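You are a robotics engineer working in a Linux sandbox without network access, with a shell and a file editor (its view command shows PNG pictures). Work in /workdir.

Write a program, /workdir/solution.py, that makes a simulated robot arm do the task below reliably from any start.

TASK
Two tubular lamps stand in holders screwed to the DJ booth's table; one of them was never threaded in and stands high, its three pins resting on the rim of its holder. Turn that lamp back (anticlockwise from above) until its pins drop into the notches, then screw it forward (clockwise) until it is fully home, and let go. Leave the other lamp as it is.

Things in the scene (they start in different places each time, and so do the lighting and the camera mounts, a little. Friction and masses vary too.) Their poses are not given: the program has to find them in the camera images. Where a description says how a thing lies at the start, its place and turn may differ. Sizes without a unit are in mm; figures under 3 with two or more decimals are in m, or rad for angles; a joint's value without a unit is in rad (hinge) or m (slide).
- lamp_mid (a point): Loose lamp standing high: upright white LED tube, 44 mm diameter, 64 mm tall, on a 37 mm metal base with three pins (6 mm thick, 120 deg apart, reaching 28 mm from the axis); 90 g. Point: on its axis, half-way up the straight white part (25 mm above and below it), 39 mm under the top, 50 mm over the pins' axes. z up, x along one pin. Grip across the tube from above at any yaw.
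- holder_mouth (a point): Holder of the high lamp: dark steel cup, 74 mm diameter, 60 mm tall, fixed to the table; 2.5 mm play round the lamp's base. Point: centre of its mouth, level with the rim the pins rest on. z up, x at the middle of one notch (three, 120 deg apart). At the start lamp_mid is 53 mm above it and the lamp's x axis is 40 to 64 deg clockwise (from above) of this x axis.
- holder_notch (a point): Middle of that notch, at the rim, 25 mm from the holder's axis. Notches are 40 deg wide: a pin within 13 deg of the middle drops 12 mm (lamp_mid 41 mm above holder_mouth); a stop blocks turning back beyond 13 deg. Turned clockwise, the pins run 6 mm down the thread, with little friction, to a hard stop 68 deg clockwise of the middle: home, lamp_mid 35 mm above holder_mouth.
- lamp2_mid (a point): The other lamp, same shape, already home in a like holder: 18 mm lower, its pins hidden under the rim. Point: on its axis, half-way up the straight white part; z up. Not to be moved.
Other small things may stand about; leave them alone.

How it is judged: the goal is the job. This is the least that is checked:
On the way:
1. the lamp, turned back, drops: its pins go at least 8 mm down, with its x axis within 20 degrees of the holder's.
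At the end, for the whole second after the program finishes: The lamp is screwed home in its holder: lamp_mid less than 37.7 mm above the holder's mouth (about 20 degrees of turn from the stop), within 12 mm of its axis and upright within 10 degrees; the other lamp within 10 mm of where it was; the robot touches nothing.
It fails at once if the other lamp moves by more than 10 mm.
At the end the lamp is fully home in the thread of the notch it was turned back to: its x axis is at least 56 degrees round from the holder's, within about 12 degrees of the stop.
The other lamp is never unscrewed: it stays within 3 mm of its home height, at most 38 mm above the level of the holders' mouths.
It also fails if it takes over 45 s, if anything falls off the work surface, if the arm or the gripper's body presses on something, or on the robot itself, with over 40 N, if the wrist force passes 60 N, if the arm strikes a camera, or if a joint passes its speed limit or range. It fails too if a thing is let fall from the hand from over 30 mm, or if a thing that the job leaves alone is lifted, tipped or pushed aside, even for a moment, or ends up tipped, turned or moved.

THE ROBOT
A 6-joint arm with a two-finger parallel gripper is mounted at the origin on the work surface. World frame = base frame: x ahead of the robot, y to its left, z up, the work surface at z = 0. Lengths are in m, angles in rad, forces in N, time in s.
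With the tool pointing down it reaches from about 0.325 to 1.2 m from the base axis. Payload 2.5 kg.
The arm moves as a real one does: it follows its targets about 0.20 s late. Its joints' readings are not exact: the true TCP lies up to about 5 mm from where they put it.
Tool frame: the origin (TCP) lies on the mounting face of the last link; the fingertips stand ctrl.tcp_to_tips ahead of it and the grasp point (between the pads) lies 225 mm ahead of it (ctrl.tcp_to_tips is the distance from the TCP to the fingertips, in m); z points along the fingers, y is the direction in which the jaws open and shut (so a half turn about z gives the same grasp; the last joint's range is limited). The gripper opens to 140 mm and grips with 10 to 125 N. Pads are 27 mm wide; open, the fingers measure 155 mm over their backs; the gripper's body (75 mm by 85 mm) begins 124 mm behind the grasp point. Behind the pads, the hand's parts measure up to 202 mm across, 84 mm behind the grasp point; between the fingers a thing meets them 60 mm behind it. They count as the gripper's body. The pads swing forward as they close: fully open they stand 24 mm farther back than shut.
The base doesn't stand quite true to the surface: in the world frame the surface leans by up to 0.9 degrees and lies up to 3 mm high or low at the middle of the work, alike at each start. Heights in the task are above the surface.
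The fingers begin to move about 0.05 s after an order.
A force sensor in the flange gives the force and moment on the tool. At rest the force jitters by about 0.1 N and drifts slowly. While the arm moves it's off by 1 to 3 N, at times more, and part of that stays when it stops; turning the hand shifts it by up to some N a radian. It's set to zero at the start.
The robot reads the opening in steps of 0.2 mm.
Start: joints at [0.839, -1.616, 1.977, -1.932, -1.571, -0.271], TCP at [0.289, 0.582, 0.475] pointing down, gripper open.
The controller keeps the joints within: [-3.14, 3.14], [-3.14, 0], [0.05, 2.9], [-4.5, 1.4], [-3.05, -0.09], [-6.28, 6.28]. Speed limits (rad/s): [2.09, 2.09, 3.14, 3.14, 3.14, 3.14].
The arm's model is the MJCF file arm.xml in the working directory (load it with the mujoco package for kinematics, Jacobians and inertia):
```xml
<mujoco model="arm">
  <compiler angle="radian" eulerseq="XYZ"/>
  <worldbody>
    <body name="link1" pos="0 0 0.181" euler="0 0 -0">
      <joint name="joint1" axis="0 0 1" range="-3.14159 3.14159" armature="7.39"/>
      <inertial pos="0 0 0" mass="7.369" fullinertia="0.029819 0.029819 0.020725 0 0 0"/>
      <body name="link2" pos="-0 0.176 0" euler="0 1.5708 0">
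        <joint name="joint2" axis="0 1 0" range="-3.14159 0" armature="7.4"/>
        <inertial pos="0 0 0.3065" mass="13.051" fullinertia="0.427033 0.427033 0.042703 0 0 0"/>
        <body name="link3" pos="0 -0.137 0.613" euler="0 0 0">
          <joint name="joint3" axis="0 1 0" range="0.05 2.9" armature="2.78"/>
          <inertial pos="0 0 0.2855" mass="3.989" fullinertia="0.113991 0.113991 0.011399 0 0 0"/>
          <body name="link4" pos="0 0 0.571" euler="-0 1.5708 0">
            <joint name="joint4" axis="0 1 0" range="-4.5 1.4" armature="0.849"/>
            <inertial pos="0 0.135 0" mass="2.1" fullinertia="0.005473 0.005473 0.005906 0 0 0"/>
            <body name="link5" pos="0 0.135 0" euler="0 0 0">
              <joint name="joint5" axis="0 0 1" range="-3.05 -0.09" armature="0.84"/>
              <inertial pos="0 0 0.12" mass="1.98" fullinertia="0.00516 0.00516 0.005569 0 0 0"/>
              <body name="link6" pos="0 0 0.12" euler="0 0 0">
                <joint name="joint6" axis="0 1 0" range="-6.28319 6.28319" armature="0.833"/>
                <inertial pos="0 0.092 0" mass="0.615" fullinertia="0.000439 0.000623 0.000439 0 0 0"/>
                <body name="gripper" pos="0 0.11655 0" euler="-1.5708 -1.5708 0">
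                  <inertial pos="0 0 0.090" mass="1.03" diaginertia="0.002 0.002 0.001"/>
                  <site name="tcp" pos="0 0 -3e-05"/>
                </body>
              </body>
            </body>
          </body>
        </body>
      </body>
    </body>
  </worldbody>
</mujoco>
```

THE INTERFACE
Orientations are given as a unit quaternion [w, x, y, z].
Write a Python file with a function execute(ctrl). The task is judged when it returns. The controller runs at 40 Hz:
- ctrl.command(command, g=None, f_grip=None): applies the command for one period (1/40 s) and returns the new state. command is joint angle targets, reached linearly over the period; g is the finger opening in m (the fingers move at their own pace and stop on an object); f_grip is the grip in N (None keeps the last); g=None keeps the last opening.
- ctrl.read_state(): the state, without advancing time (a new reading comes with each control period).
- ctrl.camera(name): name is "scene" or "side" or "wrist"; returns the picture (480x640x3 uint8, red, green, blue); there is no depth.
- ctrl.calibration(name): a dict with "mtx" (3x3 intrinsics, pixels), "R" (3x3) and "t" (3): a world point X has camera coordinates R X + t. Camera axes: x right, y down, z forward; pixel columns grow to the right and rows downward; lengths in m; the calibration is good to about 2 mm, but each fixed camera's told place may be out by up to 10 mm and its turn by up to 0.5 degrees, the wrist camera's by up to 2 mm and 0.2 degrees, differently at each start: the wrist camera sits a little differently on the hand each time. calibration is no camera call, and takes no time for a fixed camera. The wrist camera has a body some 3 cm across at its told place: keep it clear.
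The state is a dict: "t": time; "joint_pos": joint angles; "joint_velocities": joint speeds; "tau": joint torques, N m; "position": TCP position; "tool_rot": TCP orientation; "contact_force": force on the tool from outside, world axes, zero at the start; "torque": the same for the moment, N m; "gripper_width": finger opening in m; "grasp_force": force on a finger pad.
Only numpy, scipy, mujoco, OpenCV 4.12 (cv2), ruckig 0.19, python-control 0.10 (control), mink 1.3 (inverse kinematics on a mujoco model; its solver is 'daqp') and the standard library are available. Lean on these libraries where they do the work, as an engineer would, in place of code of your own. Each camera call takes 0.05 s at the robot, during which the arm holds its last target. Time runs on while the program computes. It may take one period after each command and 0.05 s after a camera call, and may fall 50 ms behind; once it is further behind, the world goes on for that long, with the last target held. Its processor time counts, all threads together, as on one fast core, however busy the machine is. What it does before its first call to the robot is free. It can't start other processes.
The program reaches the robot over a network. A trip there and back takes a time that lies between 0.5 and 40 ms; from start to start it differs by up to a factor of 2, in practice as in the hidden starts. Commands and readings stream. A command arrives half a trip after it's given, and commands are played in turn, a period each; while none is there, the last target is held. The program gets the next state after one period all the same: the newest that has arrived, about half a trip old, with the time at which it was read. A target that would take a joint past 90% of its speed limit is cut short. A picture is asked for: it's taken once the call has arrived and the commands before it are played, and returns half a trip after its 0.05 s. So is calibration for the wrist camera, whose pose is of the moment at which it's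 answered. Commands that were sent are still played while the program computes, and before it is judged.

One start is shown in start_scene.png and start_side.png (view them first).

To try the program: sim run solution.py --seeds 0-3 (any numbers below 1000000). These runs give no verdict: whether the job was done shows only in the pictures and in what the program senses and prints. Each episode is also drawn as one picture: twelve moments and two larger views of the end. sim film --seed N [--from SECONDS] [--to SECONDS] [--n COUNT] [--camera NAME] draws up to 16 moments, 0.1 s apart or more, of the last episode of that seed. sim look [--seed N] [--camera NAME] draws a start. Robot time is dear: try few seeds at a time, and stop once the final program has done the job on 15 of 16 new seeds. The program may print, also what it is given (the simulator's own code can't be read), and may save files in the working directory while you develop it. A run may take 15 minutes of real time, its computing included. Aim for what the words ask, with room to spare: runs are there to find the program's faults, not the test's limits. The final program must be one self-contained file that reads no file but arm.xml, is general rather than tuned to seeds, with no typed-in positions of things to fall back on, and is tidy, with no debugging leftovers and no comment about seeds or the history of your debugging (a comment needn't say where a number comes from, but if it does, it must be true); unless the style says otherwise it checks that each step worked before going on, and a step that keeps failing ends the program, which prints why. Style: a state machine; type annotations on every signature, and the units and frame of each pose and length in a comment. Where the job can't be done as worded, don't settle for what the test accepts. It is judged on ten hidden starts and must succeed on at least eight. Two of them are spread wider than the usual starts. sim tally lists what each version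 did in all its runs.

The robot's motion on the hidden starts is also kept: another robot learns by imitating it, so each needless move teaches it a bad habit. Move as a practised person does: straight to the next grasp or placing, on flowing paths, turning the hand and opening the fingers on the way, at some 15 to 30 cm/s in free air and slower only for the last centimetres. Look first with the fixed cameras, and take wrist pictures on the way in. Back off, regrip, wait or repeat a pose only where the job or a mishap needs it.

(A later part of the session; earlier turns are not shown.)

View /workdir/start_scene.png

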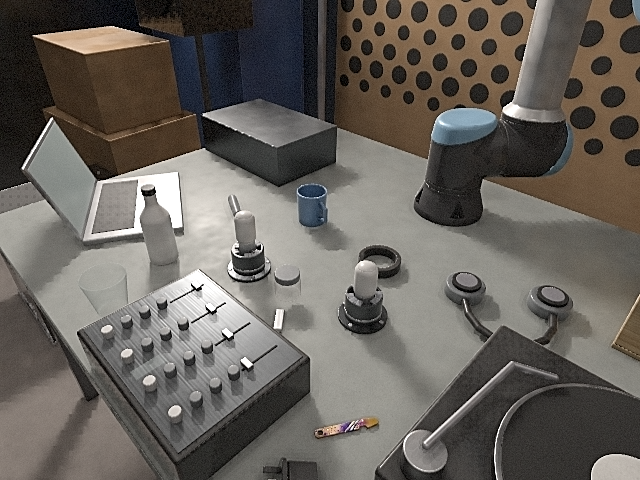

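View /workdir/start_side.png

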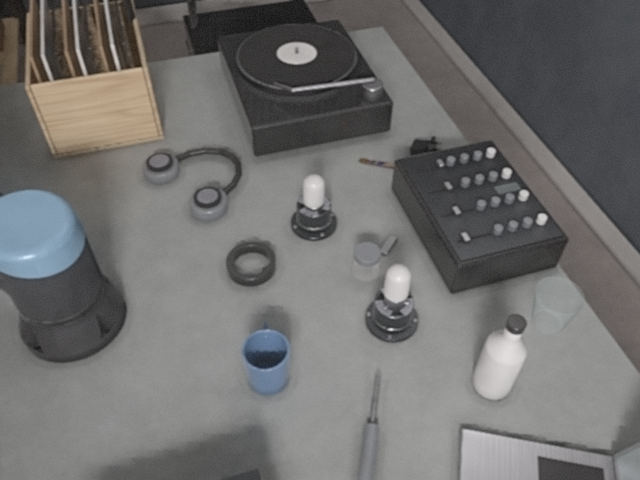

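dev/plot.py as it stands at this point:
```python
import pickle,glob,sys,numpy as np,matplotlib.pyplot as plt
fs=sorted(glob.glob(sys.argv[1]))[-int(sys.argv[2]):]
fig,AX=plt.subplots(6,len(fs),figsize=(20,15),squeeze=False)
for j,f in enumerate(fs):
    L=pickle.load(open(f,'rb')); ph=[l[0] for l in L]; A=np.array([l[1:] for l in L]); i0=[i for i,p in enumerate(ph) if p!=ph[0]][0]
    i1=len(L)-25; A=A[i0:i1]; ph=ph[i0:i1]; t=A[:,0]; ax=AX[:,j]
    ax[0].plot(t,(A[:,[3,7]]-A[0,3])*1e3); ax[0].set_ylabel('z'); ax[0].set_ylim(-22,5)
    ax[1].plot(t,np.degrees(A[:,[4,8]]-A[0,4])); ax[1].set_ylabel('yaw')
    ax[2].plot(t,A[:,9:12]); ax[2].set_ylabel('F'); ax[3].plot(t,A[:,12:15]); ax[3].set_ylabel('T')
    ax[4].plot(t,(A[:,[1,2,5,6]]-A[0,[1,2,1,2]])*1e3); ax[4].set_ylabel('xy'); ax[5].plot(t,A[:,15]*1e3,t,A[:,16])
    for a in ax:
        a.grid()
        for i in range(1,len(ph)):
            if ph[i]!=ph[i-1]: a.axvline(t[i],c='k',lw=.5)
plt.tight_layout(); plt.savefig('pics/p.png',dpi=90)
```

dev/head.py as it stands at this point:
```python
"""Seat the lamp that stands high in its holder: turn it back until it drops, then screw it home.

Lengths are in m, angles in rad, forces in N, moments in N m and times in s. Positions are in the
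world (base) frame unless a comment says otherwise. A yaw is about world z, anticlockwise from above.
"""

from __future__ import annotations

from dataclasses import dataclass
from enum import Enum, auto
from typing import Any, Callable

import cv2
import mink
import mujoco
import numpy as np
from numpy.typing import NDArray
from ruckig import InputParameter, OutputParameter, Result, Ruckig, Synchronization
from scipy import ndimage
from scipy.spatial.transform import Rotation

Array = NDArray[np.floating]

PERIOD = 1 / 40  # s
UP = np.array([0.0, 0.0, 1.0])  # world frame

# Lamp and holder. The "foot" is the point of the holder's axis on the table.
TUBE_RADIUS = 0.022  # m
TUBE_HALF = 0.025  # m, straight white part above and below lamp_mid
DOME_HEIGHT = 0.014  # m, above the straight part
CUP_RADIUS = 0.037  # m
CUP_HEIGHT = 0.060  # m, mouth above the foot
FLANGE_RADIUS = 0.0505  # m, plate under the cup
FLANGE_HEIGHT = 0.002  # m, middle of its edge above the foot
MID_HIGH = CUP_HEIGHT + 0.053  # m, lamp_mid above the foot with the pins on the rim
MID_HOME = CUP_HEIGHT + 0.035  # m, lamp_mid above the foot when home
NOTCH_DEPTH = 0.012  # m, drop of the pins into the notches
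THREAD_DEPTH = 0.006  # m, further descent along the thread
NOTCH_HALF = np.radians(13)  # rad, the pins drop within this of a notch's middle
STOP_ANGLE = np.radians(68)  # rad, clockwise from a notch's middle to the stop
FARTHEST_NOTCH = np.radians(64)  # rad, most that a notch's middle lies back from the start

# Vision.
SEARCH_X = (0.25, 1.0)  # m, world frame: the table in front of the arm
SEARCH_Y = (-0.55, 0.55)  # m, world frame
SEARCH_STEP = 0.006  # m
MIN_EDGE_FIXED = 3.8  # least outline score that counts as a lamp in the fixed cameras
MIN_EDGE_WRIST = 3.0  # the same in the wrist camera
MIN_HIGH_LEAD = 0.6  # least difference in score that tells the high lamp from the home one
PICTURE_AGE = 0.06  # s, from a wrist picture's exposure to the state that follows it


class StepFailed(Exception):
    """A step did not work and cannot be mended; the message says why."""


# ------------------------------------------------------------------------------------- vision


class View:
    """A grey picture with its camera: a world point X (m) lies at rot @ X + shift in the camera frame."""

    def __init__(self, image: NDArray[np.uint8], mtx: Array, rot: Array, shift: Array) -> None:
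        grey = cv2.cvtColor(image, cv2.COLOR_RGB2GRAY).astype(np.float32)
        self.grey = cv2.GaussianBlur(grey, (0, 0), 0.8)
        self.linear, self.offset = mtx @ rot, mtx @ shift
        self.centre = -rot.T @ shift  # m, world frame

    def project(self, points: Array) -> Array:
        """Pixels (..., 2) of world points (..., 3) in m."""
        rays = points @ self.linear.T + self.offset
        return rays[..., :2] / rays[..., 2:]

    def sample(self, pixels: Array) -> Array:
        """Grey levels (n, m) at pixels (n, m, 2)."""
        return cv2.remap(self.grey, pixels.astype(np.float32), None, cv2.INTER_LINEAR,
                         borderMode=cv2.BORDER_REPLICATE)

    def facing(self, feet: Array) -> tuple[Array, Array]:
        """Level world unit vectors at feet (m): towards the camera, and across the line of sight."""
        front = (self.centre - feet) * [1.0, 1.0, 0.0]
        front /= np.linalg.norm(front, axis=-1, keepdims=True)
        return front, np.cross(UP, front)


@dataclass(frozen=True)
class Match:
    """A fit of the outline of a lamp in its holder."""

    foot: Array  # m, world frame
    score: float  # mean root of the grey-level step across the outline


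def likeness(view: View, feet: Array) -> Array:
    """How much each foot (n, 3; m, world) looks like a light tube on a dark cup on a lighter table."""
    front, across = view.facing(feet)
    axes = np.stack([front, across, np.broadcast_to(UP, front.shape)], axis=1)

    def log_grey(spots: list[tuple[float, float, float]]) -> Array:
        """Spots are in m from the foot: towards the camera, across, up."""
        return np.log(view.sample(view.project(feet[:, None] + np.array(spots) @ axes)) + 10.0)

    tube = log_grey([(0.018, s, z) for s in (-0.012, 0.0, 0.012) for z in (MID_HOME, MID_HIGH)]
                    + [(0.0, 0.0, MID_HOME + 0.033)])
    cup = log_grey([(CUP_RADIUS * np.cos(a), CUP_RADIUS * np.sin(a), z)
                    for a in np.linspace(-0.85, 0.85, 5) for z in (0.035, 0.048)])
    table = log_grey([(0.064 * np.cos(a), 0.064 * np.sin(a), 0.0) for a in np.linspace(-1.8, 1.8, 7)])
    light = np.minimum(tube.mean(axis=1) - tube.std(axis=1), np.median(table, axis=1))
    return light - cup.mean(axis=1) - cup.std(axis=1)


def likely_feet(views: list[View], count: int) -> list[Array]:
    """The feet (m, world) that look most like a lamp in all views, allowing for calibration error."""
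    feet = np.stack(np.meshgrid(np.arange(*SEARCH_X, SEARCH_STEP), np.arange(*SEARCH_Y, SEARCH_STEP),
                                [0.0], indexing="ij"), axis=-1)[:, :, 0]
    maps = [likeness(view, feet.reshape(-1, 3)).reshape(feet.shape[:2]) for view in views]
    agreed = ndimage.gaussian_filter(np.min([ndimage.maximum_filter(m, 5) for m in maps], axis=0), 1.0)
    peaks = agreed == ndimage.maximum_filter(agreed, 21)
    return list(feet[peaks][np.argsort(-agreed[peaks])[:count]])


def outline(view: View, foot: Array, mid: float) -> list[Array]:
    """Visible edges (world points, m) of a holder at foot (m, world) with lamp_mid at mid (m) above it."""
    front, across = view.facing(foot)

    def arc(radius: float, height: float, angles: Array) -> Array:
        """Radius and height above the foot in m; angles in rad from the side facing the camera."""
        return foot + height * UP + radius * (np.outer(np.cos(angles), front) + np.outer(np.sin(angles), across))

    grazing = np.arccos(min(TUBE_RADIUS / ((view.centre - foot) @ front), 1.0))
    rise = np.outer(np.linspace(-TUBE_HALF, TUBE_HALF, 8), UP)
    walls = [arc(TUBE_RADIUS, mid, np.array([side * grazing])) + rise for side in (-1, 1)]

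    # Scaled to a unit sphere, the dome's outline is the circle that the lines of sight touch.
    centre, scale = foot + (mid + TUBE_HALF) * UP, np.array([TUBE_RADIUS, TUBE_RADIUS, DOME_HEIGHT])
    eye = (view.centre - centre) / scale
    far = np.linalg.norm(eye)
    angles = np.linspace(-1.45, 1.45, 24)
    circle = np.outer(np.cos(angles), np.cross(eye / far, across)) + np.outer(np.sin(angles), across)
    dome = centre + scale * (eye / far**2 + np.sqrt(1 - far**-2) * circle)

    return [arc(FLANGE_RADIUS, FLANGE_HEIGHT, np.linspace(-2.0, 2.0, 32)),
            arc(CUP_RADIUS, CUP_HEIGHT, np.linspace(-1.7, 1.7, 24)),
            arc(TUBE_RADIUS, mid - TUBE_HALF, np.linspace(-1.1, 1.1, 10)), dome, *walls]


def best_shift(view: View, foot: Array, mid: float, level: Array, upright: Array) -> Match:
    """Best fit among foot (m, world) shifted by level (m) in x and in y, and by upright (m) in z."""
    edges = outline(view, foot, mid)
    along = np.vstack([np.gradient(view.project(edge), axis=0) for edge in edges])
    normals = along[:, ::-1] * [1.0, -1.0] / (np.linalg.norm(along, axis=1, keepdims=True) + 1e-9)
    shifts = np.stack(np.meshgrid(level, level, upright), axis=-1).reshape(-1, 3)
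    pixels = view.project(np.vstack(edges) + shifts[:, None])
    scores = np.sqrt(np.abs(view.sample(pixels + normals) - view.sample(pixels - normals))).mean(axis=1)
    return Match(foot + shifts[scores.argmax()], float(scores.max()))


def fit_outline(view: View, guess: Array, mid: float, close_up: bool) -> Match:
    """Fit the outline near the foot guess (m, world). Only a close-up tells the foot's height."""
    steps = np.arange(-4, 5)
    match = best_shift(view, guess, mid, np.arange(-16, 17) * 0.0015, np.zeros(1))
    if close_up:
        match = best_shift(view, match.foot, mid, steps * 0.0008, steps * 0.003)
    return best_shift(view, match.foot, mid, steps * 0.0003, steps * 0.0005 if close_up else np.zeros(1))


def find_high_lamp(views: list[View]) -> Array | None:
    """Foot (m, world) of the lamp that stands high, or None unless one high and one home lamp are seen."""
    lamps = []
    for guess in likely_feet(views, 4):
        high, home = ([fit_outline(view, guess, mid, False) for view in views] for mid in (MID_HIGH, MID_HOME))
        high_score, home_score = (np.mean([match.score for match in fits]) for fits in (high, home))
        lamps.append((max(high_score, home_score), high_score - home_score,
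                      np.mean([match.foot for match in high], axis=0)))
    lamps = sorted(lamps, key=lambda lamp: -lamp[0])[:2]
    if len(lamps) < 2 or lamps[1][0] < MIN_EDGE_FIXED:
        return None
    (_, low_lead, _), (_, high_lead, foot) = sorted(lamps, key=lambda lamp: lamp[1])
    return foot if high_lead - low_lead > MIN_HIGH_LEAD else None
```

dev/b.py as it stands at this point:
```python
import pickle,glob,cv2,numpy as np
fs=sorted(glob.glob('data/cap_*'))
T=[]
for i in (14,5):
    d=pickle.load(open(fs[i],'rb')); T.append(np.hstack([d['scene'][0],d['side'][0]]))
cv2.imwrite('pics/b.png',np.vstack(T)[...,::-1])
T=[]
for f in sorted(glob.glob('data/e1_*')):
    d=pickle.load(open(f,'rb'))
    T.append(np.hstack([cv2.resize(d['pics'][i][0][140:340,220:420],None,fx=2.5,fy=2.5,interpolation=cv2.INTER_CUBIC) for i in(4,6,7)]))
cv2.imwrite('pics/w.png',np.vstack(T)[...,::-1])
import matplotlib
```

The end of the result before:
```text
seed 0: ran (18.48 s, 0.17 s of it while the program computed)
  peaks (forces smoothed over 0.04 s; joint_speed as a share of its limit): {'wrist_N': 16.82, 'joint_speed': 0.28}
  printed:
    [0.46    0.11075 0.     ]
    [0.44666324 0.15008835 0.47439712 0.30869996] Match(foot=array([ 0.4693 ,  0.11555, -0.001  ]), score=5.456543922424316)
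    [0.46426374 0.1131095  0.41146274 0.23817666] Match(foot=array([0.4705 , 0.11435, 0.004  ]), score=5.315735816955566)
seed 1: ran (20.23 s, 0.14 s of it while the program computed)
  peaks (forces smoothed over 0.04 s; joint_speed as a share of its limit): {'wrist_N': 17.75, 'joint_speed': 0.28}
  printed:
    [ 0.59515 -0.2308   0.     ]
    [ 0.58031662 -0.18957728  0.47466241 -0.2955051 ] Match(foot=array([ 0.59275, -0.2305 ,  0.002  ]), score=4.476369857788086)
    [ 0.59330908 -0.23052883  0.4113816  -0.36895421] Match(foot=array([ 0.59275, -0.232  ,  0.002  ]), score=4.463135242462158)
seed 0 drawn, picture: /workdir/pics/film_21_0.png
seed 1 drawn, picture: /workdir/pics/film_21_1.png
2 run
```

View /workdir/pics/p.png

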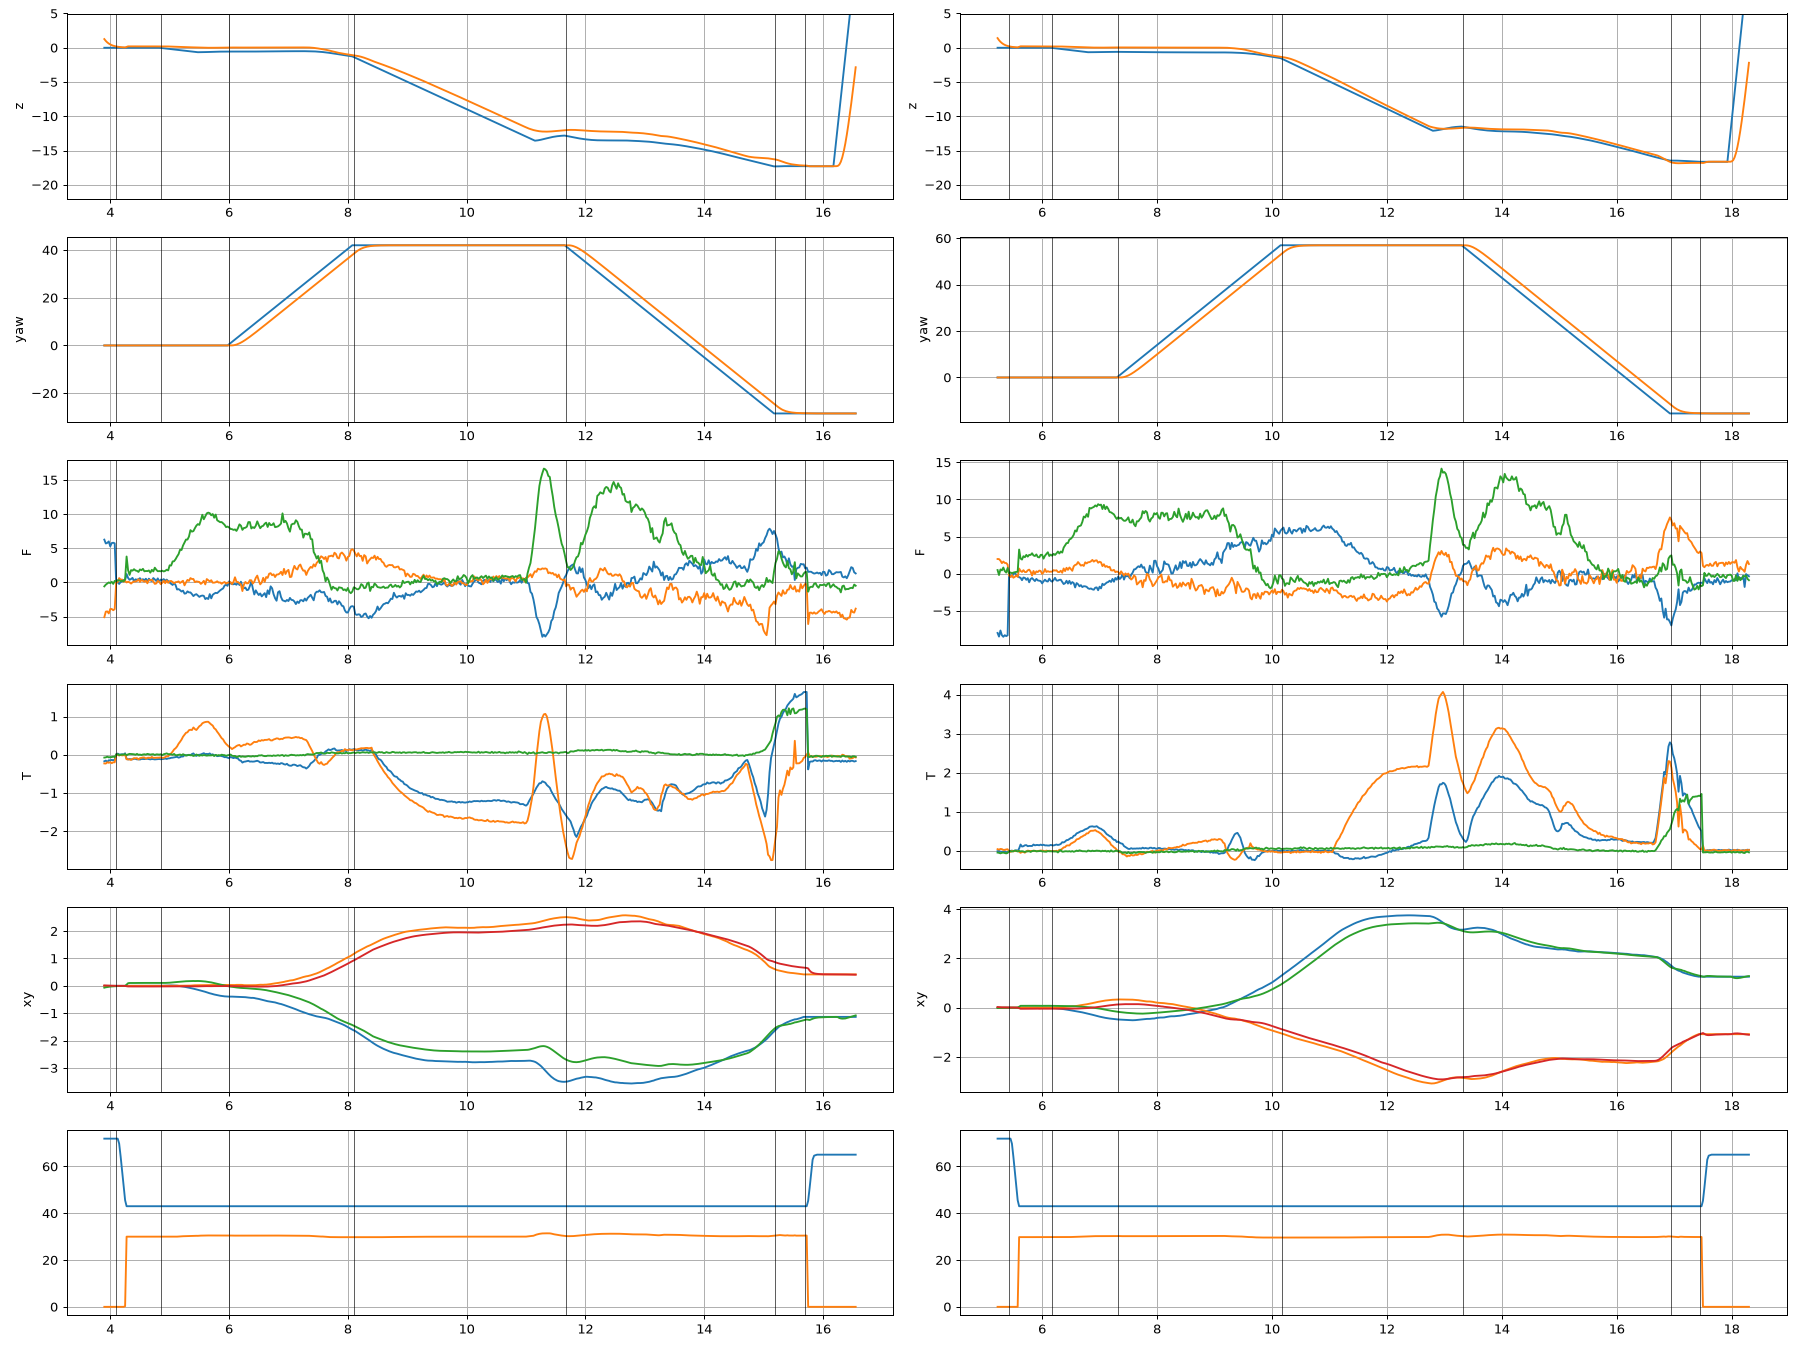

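```bash
cd /workdir; python - <<'E'
s=open('dev/head.py').read()
s=s.replace('''NOTCH_HALF = np.radians(13)  # rad, the pins drop within this of a notch's middle
''','''NOTCH_HALF = np.radians(13)  # rad, the pins drop within this of a notch's middle
THREAD_START = np.radians(20)  # rad, clockwise from a notch's middle to where the thread descends
''')
s=s.replace('''from dataclasses import dataclass
''','''from collections import Counter
from dataclasses import dataclass
''')
s=s.replace('''to the state that follows it
''','''to the state that follows it

# Hand and free motion.
GRASP_REACH = 0.225  # m, TCP to grasp point along tool z
PIN_REACH = GRASP_REACH + 0.050  # m, TCP to the held lamp's pins along tool z
APPROACH_OPENING = 0.072  # m, narrow, so that the knuckles clear tall neighbours
RELEASE_OPENING = 0.064  # m
GRIP_FORCE = 30.0  # N
TRAVEL_SPEED = 0.27  # m/s
VERTICAL_SPEED = 0.16  # m/s
CLEAR_HEIGHT = 0.075  # m above the grasp pose: the fingertips are above the lamp
DESCEND_WITHIN = 0.075  # m, level distance from the lamp at which the path bends down
FIRST_PICTURE_WITHIN = 0.045  # m, level distance from the lamp
LAST_PICTURE_HEIGHT = 0.040  # m above the grasp pose

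# Contact. The arm is a spring of some 14 N/mm, so a target held below the hand presses steadily.
RIM_PRESS = 0.0007  # m, target below the hand while the pins slide on the rim
THREAD_PRESS = 0.0003  # m, the same in the thread
SINK_SIGN = 0.0007  # m, sinking that shows the pins are over the notches, if the load has gone too
UNLOADED = 5.0  # N
BLOCKED = 22.0  # N, upward force that ends a descent
FORCE_LIMIT = 38.0  # N
SIDE_YIELD = 0.0003  # m/s per N of side load
SIDE_DEADBAND = 1.0  # N
BACK_SPEED = np.radians(40)  # rad/s
SCREW_SPEED = np.radians(55)  # rad/s
SEAT_SPEED = np.radians(14)  # rad/s, onto the stop
SEAT_ZONE = np.radians(7)  # rad, before the expected stop
STOP_TOLERANCE = np.radians(12)  # rad, between the expected stop and the felt one
STOP_TORQUE = 0.5  # N m

MAX_TRIES = 3  # of any one state
''')
open('dev/head2.py','w').write(s)
E
cat > dev/tail.py <<'E'


# ---------------------------------------------------------------------------------------- job


class State(Enum):
    LOOK = auto()
    APPROACH = auto()
    GRIP = auto()
    TURN_BACK = auto()
    LOWER = auto()
    SCREW = auto()
    RELEASE = auto()
    DONE = auto()


class Job:
    """The state machine. Each state's method does one step, checks it and returns the next state."""

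    foot: Array  # m, world frame: the high lamp's holder on the table
    grasp_yaw: float  # rad, hand's yaw at the grasp
    rim_z: float  # m, world frame: TCP height with the lamp held and its pins on the rim
    notch_yaw: float  # rad, hand's yaw with the pins in the middle of the notches
    turn: Glide  # the hand's yaw (rad) while it holds the lamp

    def __init__(self, robot: Robot) -> None:
        self.robot = robot
        self.tries: Counter[State] = Counter()

    def run(self) -> None:
        """Run the states until the job is done; raises StepFailed if one keeps failing."""
        steps: dict[State, Callable[[], State]] = {
            State.LOOK: self.look, State.APPROACH: self.approach, State.GRIP: self.grip,
            State.TURN_BACK: self.turn_back, State.LOWER: self.lower, State.SCREW: self.screw,
            State.RELEASE: self.release,
        }
        state = State.LOOK
        while state is not State.DONE:
            self.tries[state] += 1
            if self.tries[state] > MAX_TRIES:
                raise StepFailed(f"{state.name} was tried {MAX_TRIES} times")
            state = steps[state]()

    def look(self) -> State:
        """Find both lamps with the fixed cameras and pick the high one."""
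        foot = find_high_lamp([self.robot.fixed_view(name) for name in ("scene", "side")])
        if foot is None:
            print("The fixed cameras do not show one high lamp and one home lamp.")
            return State.LOOK
        x, y, _, yaw = self.robot.target
        self.foot = foot
        self.grasp_yaw = yaw + np.arctan2(foot[1], foot[0]) - np.arctan2(y, x)  # swings with the arm
        return State.APPROACH

    def approach(self) -> State:
        """Glide over the lamp and down round it, correcting the aim with two wrist pictures."""
        robot = self.robot
        start = robot.target.copy()
        way = np.abs(self.foot[:2] - start[:2]) + 1e-6
        speed = TRAVEL_SPEED * way.max() / np.linalg.norm(way)  # m/s along x or y
        level = Glide(start[[0, 1, 3]], np.array([speed, speed, 1.0]), 0.55)
        height = Glide(start[2:3], np.array([VERTICAL_SPEED]), 0.45)
        pictures = 0
        while True:
            grasp_z = self.foot[2] + MID_HIGH + GRASP_REACH
            x, y, yaw = level.advance(np.r_[self.foot[:2], self.grasp_yaw])
            if pictures:
                goal_z = grasp_z
            elif np.hypot(x - self.foot[0], y - self.foot[1]) < DESCEND_WITHIN:
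                goal_z = grasp_z + CLEAR_HEIGHT
            else:
                goal_z = start[2]
            robot.step(np.r_[x, y, height.advance(np.array([goal_z])), yaw])

            pose = robot.pose()
            away, above = np.linalg.norm(pose[:2] - self.foot[:2]), pose[2] - grasp_z
            if pictures == 0 and away < FIRST_PICTURE_WITHIN:
                if self.aim():
                    pictures, robot.opening = 1, APPROACH_OPENING
                elif level.arrived and height.arrived:
                    print("The wrist camera does not show the lamp.")
                    return State.APPROACH
            elif pictures == 1 and above < LAST_PICTURE_HEIGHT:
                self.aim()
                pictures = 2
            elif pictures == 2 and away < 0.001 and above < 0.002:
                return State.GRIP

            if above < CLEAR_HEIGHT and robot.state["contact_force"][2] > BLOCKED:
                print("The fingers met something on the way down.")
                self.rise()
                return State.APPROACH

    def aim(self) -> bool:
        """Correct the foot from a wrist picture; False if the lamp is not recognised in it."""
        match = fit_outline(self.robot.wrist_view(), self.foot, MID_HIGH, True)
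        if match.score > MIN_EDGE_WRIST:
            self.foot = match.foot
        return match.score > MIN_EDGE_WRIST

    def grip(self) -> State:
        """Zero the force sensor while the fingers are still free, and close them on the tube."""
        robot = self.robot
        robot.opening = 0.0
        readings = []
        for _ in range(round(1.0 / PERIOD)):
            robot.step(robot.target)
            if len(readings) < 4:
                readings.append(robot.wrench())
            elif robot.state["grasp_force"] > 0.7 * GRIP_FORCE:
                break
        if not self.holding():
            print(f"The fingers closed to {robot.state['gripper_width'] * 1e3:.0f} mm, not on the tube.")
            self.let_go()
            robot.opening = APPROACH_OPENING
            return State.APPROACH
        robot.bias += np.mean(readings, axis=0)
        self.rim_z = robot.pose()[2]
        self.turn = Glide(robot.target[3:], np.array([SCREW_SPEED]), 0.25)
        return State.TURN_BACK

    def turn_back(self) -> State:
        """Turn anticlockwise, pressing lightly, until the pins start to sink into the notches."""
        robot = self.robot
        start_z = robot.pose()[2]
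        limit = np.array([self.grasp_yaw + FARTHEST_NOTCH + NOTCH_HALF])
        press = RIM_PRESS * (1.0 + 0.3 * (self.tries[State.TURN_BACK] - 1))
        while robot.pose()[3] < limit[0] - 0.03 and robot.wrench()[5] > -STOP_TORQUE:
            self.comply(robot.pose()[2] - press, self.turn.advance(limit, BACK_SPEED)[0])
            sunk = start_z - robot.pose()[2]
            if sunk > 2 * SINK_SIGN or (sunk > SINK_SIGN and robot.wrench()[2] < UNLOADED):
                self.notch_yaw = robot.pose()[3] + NOTCH_HALF
                return State.LOWER
        print("The pins did not find the notches.")
        self.turn_to(self.grasp_yaw, self.rim_z)
        return State.TURN_BACK

    def lower(self) -> State:
        """Let the turn run out in the middle of the notches while lowering the pins to their floor."""
        robot = self.robot
        height = Glide(robot.target[2:3], np.array([0.03]), 0.2)
        floor = np.array([self.rim_z - NOTCH_DEPTH + 0.0004])
        for _ in range(round(2.0 / PERIOD)):
            yaw = self.turn.advance(np.array([self.notch_yaw]), BACK_SPEED)[0]
            self.comply(height.advance(floor)[0], yaw)
            if self.depth() > NOTCH_DEPTH - 0.0015:
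                return State.SCREW
            if robot.wrench()[2] > BLOCKED:
                break
        print(f"The lamp went down only {self.depth() * 1e3:.1f} mm.")
        self.turn_to(self.grasp_yaw, self.rim_z)
        return State.TURN_BACK

    def screw(self) -> State:
        """Turn clockwise, following the thread down, until the stop is felt."""
        robot = self.robot
        stop_yaw = self.notch_yaw - STOP_ANGLE
        limit = np.array([stop_yaw - 2 * STOP_TOLERANCE])
        while robot.wrench()[5] < STOP_TORQUE and robot.pose()[3] > limit[0] + 0.03:
            braking = robot.target[3] - stop_yaw < SEAT_ZONE + 0.12 * SCREW_SPEED
            yaw = self.turn.advance(limit, SEAT_SPEED if braking else SCREW_SPEED)[0]
            pose = robot.pose()
            self.comply(pose[2] + self.thread_z(yaw) - self.thread_z(pose[3]) - THREAD_PRESS, yaw)

        pose, depth = robot.pose(), self.depth()
        turned = np.degrees(self.notch_yaw - pose[3])
        if pose[3] < stop_yaw + STOP_TOLERANCE and depth > NOTCH_DEPTH + 0.6 * THREAD_DEPTH:
            print(f"Seated {turned:.0f} deg from the notch, {depth * 1e3:.1f} mm down, "
                  f"with {robot.wrench()[5]:.2f} N m.")
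            return State.RELEASE
        print(f"The lamp is not home: {turned:.0f} deg from the notch, {depth * 1e3:.1f} mm down.")
        back = min(pose[3] + STOP_TOLERANCE, self.notch_yaw)
        self.turn_to(back, pose[2] + self.thread_z(back) - self.thread_z(pose[3]))
        return State.SCREW

    def release(self) -> State:
        """Let go and lift the hand clear."""
        self.let_go()
        return State.DONE

    def holding(self) -> bool:
        """Whether the pads press on something as wide as the tube."""
        state = self.robot.state
        return abs(state["gripper_width"] - 2 * TUBE_RADIUS) < 0.004 and state["grasp_force"] > 0.3 * GRIP_FORCE

    def depth(self) -> float:
        """How far (m) the held lamp has gone down from the rim."""
        return self.rim_z - self.robot.pose()[2]

    def thread_z(self, yaw: float) -> float:
        """Height (m) of the thread above the notches' floor, at the hand's yaw (rad)."""
        return float(np.interp(self.notch_yaw - yaw, [THREAD_START, STOP_ANGLE], [0.0, -THREAD_DEPTH]))

    def comply(self, z: float, yaw: float) -> None:
        """Command the TCP's world height (m) and yaw (rad), yielding sideways to the holder."""
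        robot = self.robot
        wrench = robot.wrench()
        if np.linalg.norm(wrench[:3]) > FORCE_LIMIT:
            raise StepFailed(f"the lamp is jammed, with {np.linalg.norm(wrench[:3]):.0f} N on the hand")
        if not self.holding():
            raise StepFailed("the lamp slipped from the fingers")
        # The side load comes from the moments, which drift far less than the forces as the hand turns.
        load = np.array([-wrench[4], wrench[3]]) / PIN_REACH  # N, world x and y
        load -= np.clip(load, -SIDE_DEADBAND, SIDE_DEADBAND)
        robot.step(np.r_[robot.target[:2] + SIDE_YIELD * load * PERIOD, z, yaw])

    def turn_to(self, yaw: float, z: float) -> None:
        """Take the held lamp to a world TCP height (m) and yaw (rad), to try a step again from there."""
        robot = self.robot
        both = Glide(robot.pose()[2:], np.array([0.03, BACK_SPEED]), 0.25)
        while not both.arrived:
            self.comply(*both.advance(np.array([z, yaw])))
        for _ in range(round(0.4 / PERIOD)):
            self.comply(z, yaw)
        self.turn = Glide(robot.target[3:], np.array([SCREW_SPEED]), 0.25)

    def let_go(self) -> None:
        """Stop pressing and twisting, open the fingers and lift them clear of the lamp."""
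        robot = self.robot
        rest = np.r_[robot.target[:2], robot.pose()[2:]]
        robot.opening = RELEASE_OPENING
        for _ in range(round(1.5 / PERIOD)):
            robot.step(rest)
            if robot.state["gripper_width"] > 2 * TUBE_RADIUS + 0.006:
                self.rise()
                return
        raise StepFailed("the fingers did not open")

    def rise(self) -> None:
        """Lift the hand straight up until the fingertips are above the lamp."""
        robot = self.robot
        x, y, z, yaw = robot.target
        height = Glide(np.array([z]), np.array([VERTICAL_SPEED]), 0.35)
        goal = np.array([robot.pose()[2] + CLEAR_HEIGHT])
        for _ in range(round(2.0 / PERIOD)):
            robot.step(np.r_[x, y, height.advance(goal), yaw])
            if robot.pose()[2] > goal[0] - 0.002:
                return


def execute(ctrl: Any) -> None:
    """Do the job; if a step keeps failing, say why, let go of the lamp and end."""
    cv2.setNumThreads(1)
    job = Job(Robot(ctrl))
    try:
        job.run()
        print("Done: the lamp is home.")
    except StepFailed as why:
        print(f"Gave up: {why}.")
        if job.holding() and job.robot.opening == 0.0:
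            job.let_go()
E
cat dev/head2.py dev/robot.py dev/tail.py > solution.py
cat > dev/wrap_tail.py <<'E'

_execute=execute
def execute(ctrl):
    import pickle,time
    log=[]; pics=[]; ph=['APPROACH']; J=[]
    st=Robot.step
    def step(r,t): st(r,t); log.append((ph[0],r.state['t'],*r.target,*r.pose(),*r.wrench(),r.state['gripper_width'],r.state['grasp_force']))
    Robot.step=step
    wv=Robot.wrist_view
    def wview(r):
        a=r.state; v=wv(r); pics.append((ph[0],v.grey,v.linear,v.offset,v.centre,a,r.state,J[0].foot.copy())); return v
    Robot.wrist_view=wview
    for n in('approach','grip','turn_back','lower','screw','release'):
        def mk(n,f):
            def g(self):
                ph[0]=n; J[:]=[self]
                if n=='grip': self.robot.wrist_view()
                return f(self)
            return g
        setattr(Job,n,mk(n,getattr(Job,n)))
    _execute(ctrl)
    j=J[0]; ph[0]='end'; j.robot.wrist_view()
    pickle.dump(log,open(f'data/r_{time.time_ns()}.pkl','wb'))
    pickle.dump((pics,{k:getattr(j,k,None) for k in('foot','grasp_yaw','rim_z','notch_yaw')},log),open(f'data/p_{time.time_ns()}.pkl','wb'))
E
cat solution.py dev/wrap_tail.py > dev/logged.py; sim run dev/logged.py --seeds 2-4; python dev/plot.py 'data/r_*' 3
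```

View /workdir/pics/p.png

```text
seed 2: ran (10.27 s, 0.13 s of it while the program computed)
  peaks (forces smoothed over 0.04 s; joint_speed as a share of its limit): {'wrist_N': 9.52, 'joint_speed': 0.3}
  printed:
    Seated 68 deg from the notch, 17.4 mm down, with 0.65 N m.
    Done: the lamp is home.
seed 3: ran (11.19 s, 0.15 s of it while the program computed)
  peaks (forces smoothed over 0.04 s; joint_speed as a share of its limit): {'wrist_N': 10.08, 'joint_speed': 0.34}
  printed:
    Seated 67 deg from the notch, 17.5 mm down, with 0.55 N m.
    Done: the lamp is home.
seed 4: ran (9.88 s, 0.14 s of it while the program computed)
  peaks (forces smoothed over 0.04 s; joint_speed as a share of its limit): {'wrist_N': 10.61, 'joint_speed': 0.3}
  printed:
    Seated 68 deg from the notch, 17.5 mm down, with 0.67 N m.
    Done: the lamp is home.
seed 2 drawn, picture: /workdir/pics/film_24_2.png
seed 3 drawn, picture: /workdir/pics/film_24_3.png
seed 4 drawn, picture: /workdir/pics/film_24_4.png
3 run
```

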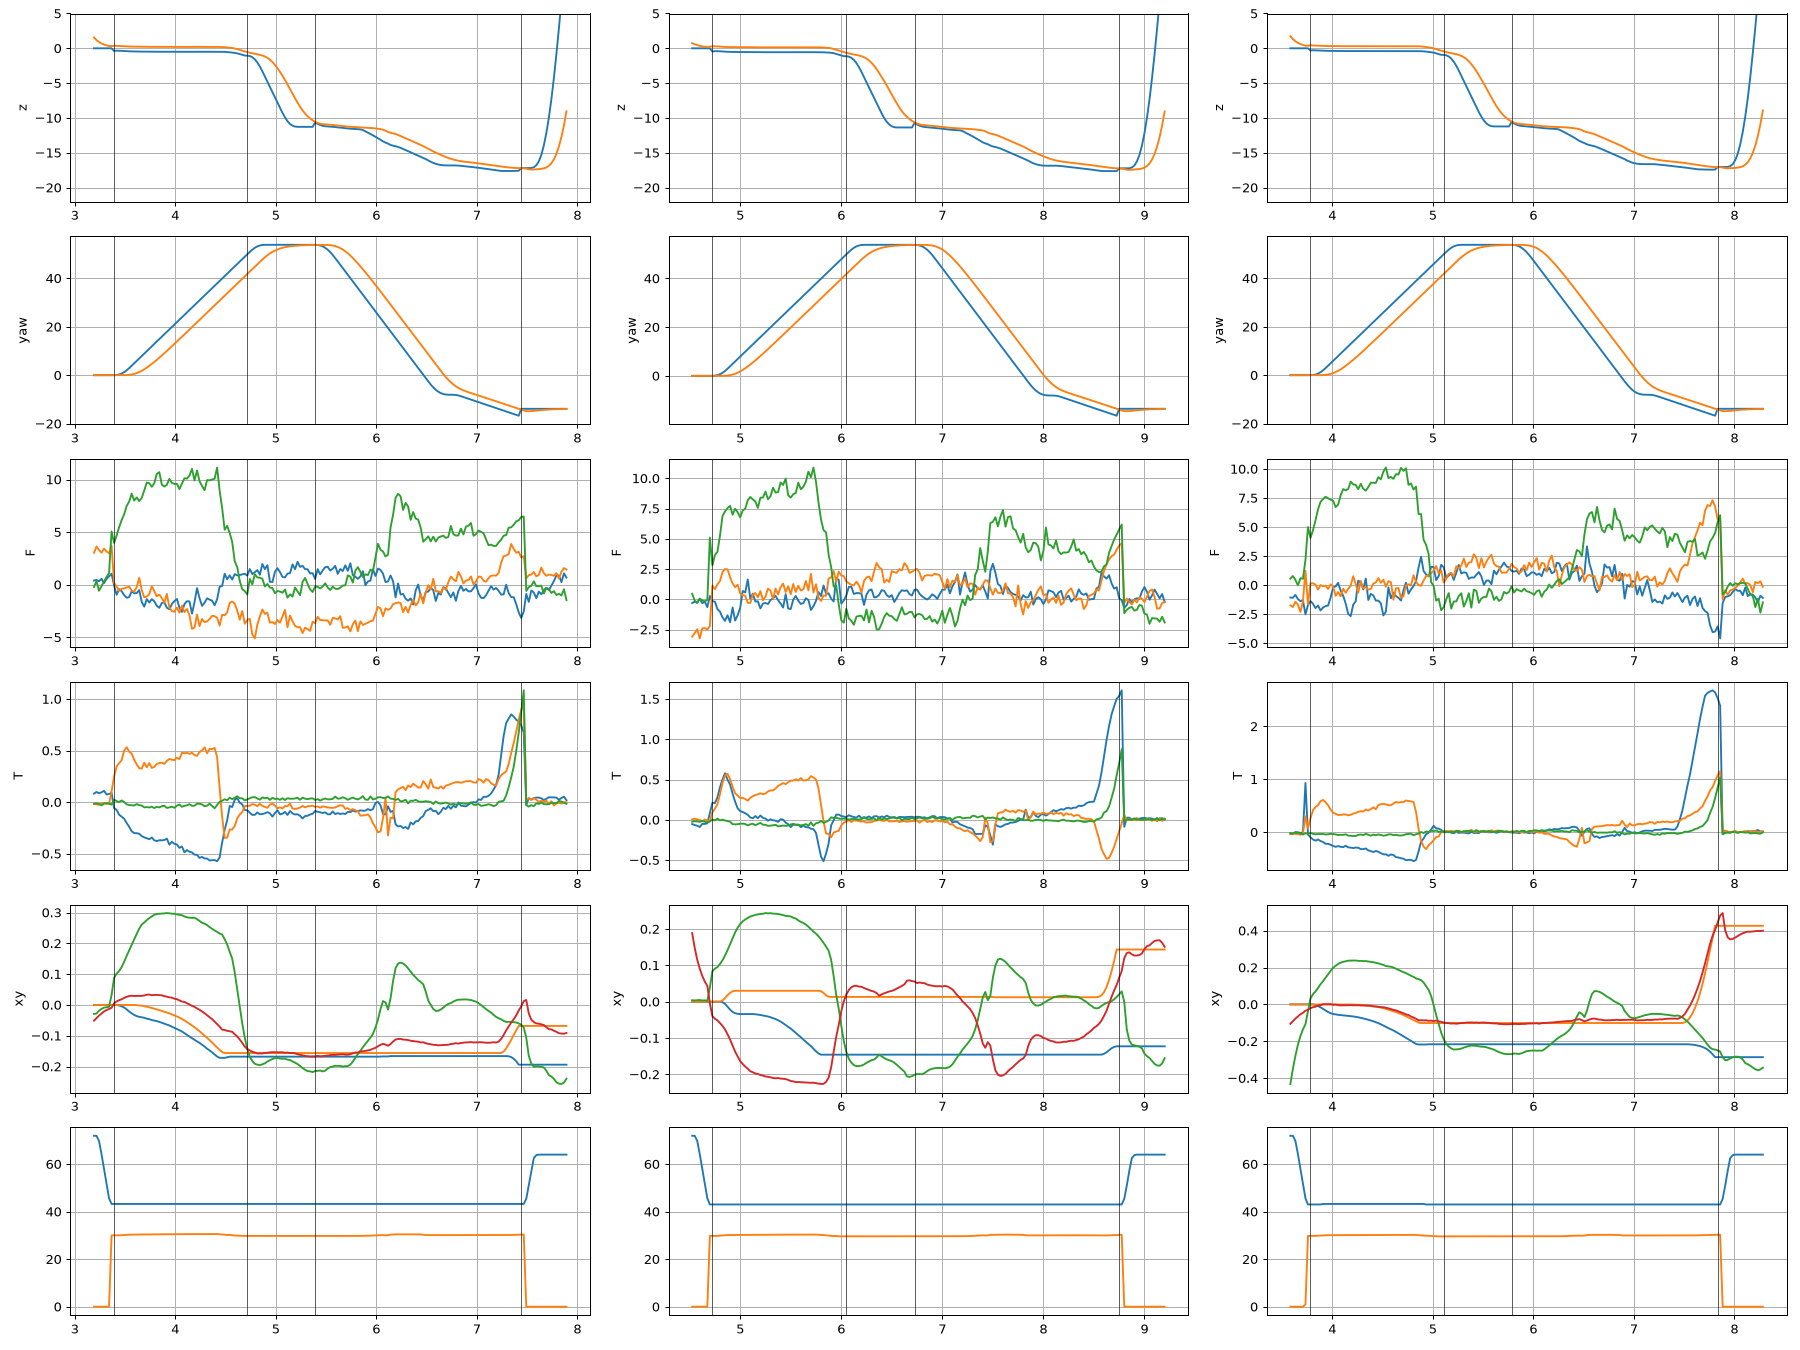

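```bash
cd /workdir; cat > dev/an.py <<'E'
import sys; sys.path.insert(0,'.')
import solution as S, pickle,glob,numpy as np,cv2,matplotlib.pyplot as plt
np.set_printoptions(precision=1,suppress=True,linewidth=170)
fs=sorted(glob.glob('data/p_*'))[-int(sys.argv[1]):]
fig,ax=plt.subplots(3,1,figsize=(14,12)); T=[]
def mk(p):
    v=S.View.__new__(S.View); v.grey,v.linear,v.offset,v.centre=p[1:5]; return v
for f in fs:
    pics,j,log=pickle.load(open(f,'rb')); A=np.array([l[1:] for l in log]); t=A[:,0]
    ref=S.fit_outline(mk(pics[-2]),j['foot'],S.MID_HIGH,True)
    print('ref',ref.foot*1e3,round(ref.score,2),'coarse err',(pics[0][7]-ref.foot)*1e3)
    for p in pics[:-2]:
        m=S.fit_outline(mk(p),p[7],S.MID_HIGH,True); dt=p[6]['t']-p[5]['t']
        print('   err',(m.foot-ref.foot)*1e3,'vel',(p[6]['position']-p[5]['position'])/dt*1e3,'dt',round(dt,3),round(m.score,2))
    v=mk(pics[-1]); sc=[(S.fit_outline(v,ref.foot,m,True).score,m) for m in np.arange(.088,.116,.001)]
    print('   end mid',max(sc),'turn back',np.degrees(j['notch_yaw']-j['grasp_yaw']).round(1),'end',np.degrees(A[-1,8]-j['grasp_yaw']).round(1))
    ax[0].plot(t[1:],np.linalg.norm(np.diff(A[:,5:8],axis=0),axis=1)/np.diff(t)); ax[1].plot(np.linalg.norm(A[:,5:7]-ref.foot[:2],axis=1),A[:,7]); ax[2].plot(t[1:],np.degrees(np.diff(A[:,8])/np.diff(t)))
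    # rectified rim before the grip, and the end picture
    v=mk(pics[-2]); g=np.linspace(-.045,.045,361); X,Y=np.meshgrid(g,-g)
    im=v.sample(v.project(np.stack([X,Y,0*X+.062],-1)+ref.foot)); im=cv2.cvtColor(np.clip(im*1.3,0,255).astype(np.uint8),cv2.COLOR_GRAY2BGR)
    T.append(np.vstack([im,cv2.cvtColor(cv2.resize(pics[-1][1][140:320,225:405],(361,361)).astype(np.uint8),cv2.COLOR_GRAY2BGR)]))
ax[1].set_xlim(0,.15)
for a in ax:a.grid()
plt.tight_layout();plt.savefig('pics/p2.png',dpi=80); cv2.imwrite('pics/w.png',np.hstack(T[:5]))
E
python dev/an.py 3
```

View /workdir/pics/p2.png

View /workdir/pics/w.png

View /workdir/pics/film_24_3.png

```text
ref [473.4 251.6   0. ] 4.86 coarse err [-12.   -3.9   0. ]
   err [-0.8 -0.5 -4. ] vel [  89.2 -176.3  -64.9] dt 0.067 4.73
   err [-0.8 -0.3  0. ] vel [   2.9    0.8 -149.6] dt 0.058 4.71
   end mid (4.938052177429199, np.float64(0.098)) turn back 53.8 end -13.9
ref [ 420.8 -111.3    1.5] 5.65 coarse err [ 1.6  2.  -1.5]
   err [-0.1  2.5  2.5] vel [  35.  -193.2  -63.5] dt 0.058 6.28
   err [-0.3  0.3  1. ] vel [  -0.7   -0.2 -149.3] dt 0.058 5.6
   end mid (5.837468147277832, np.float64(0.10200000000000001)) turn back 53.8 end -13.5
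ref [615.9 209.8   2.5] 5.29 coarse err [ 2.8 10.5 -2.5]
   err [-1.  -0.5 -3.5] vel [ 132.6 -147.7  -63.2] dt 0.058 5.41
   err [0.3 0.  1. ] vel [  -4.3  -11.  -149.9] dt 0.058 5.19
   end mid (5.797799110412598, np.float64(0.098)) turn back 53.8 end -13.9
```

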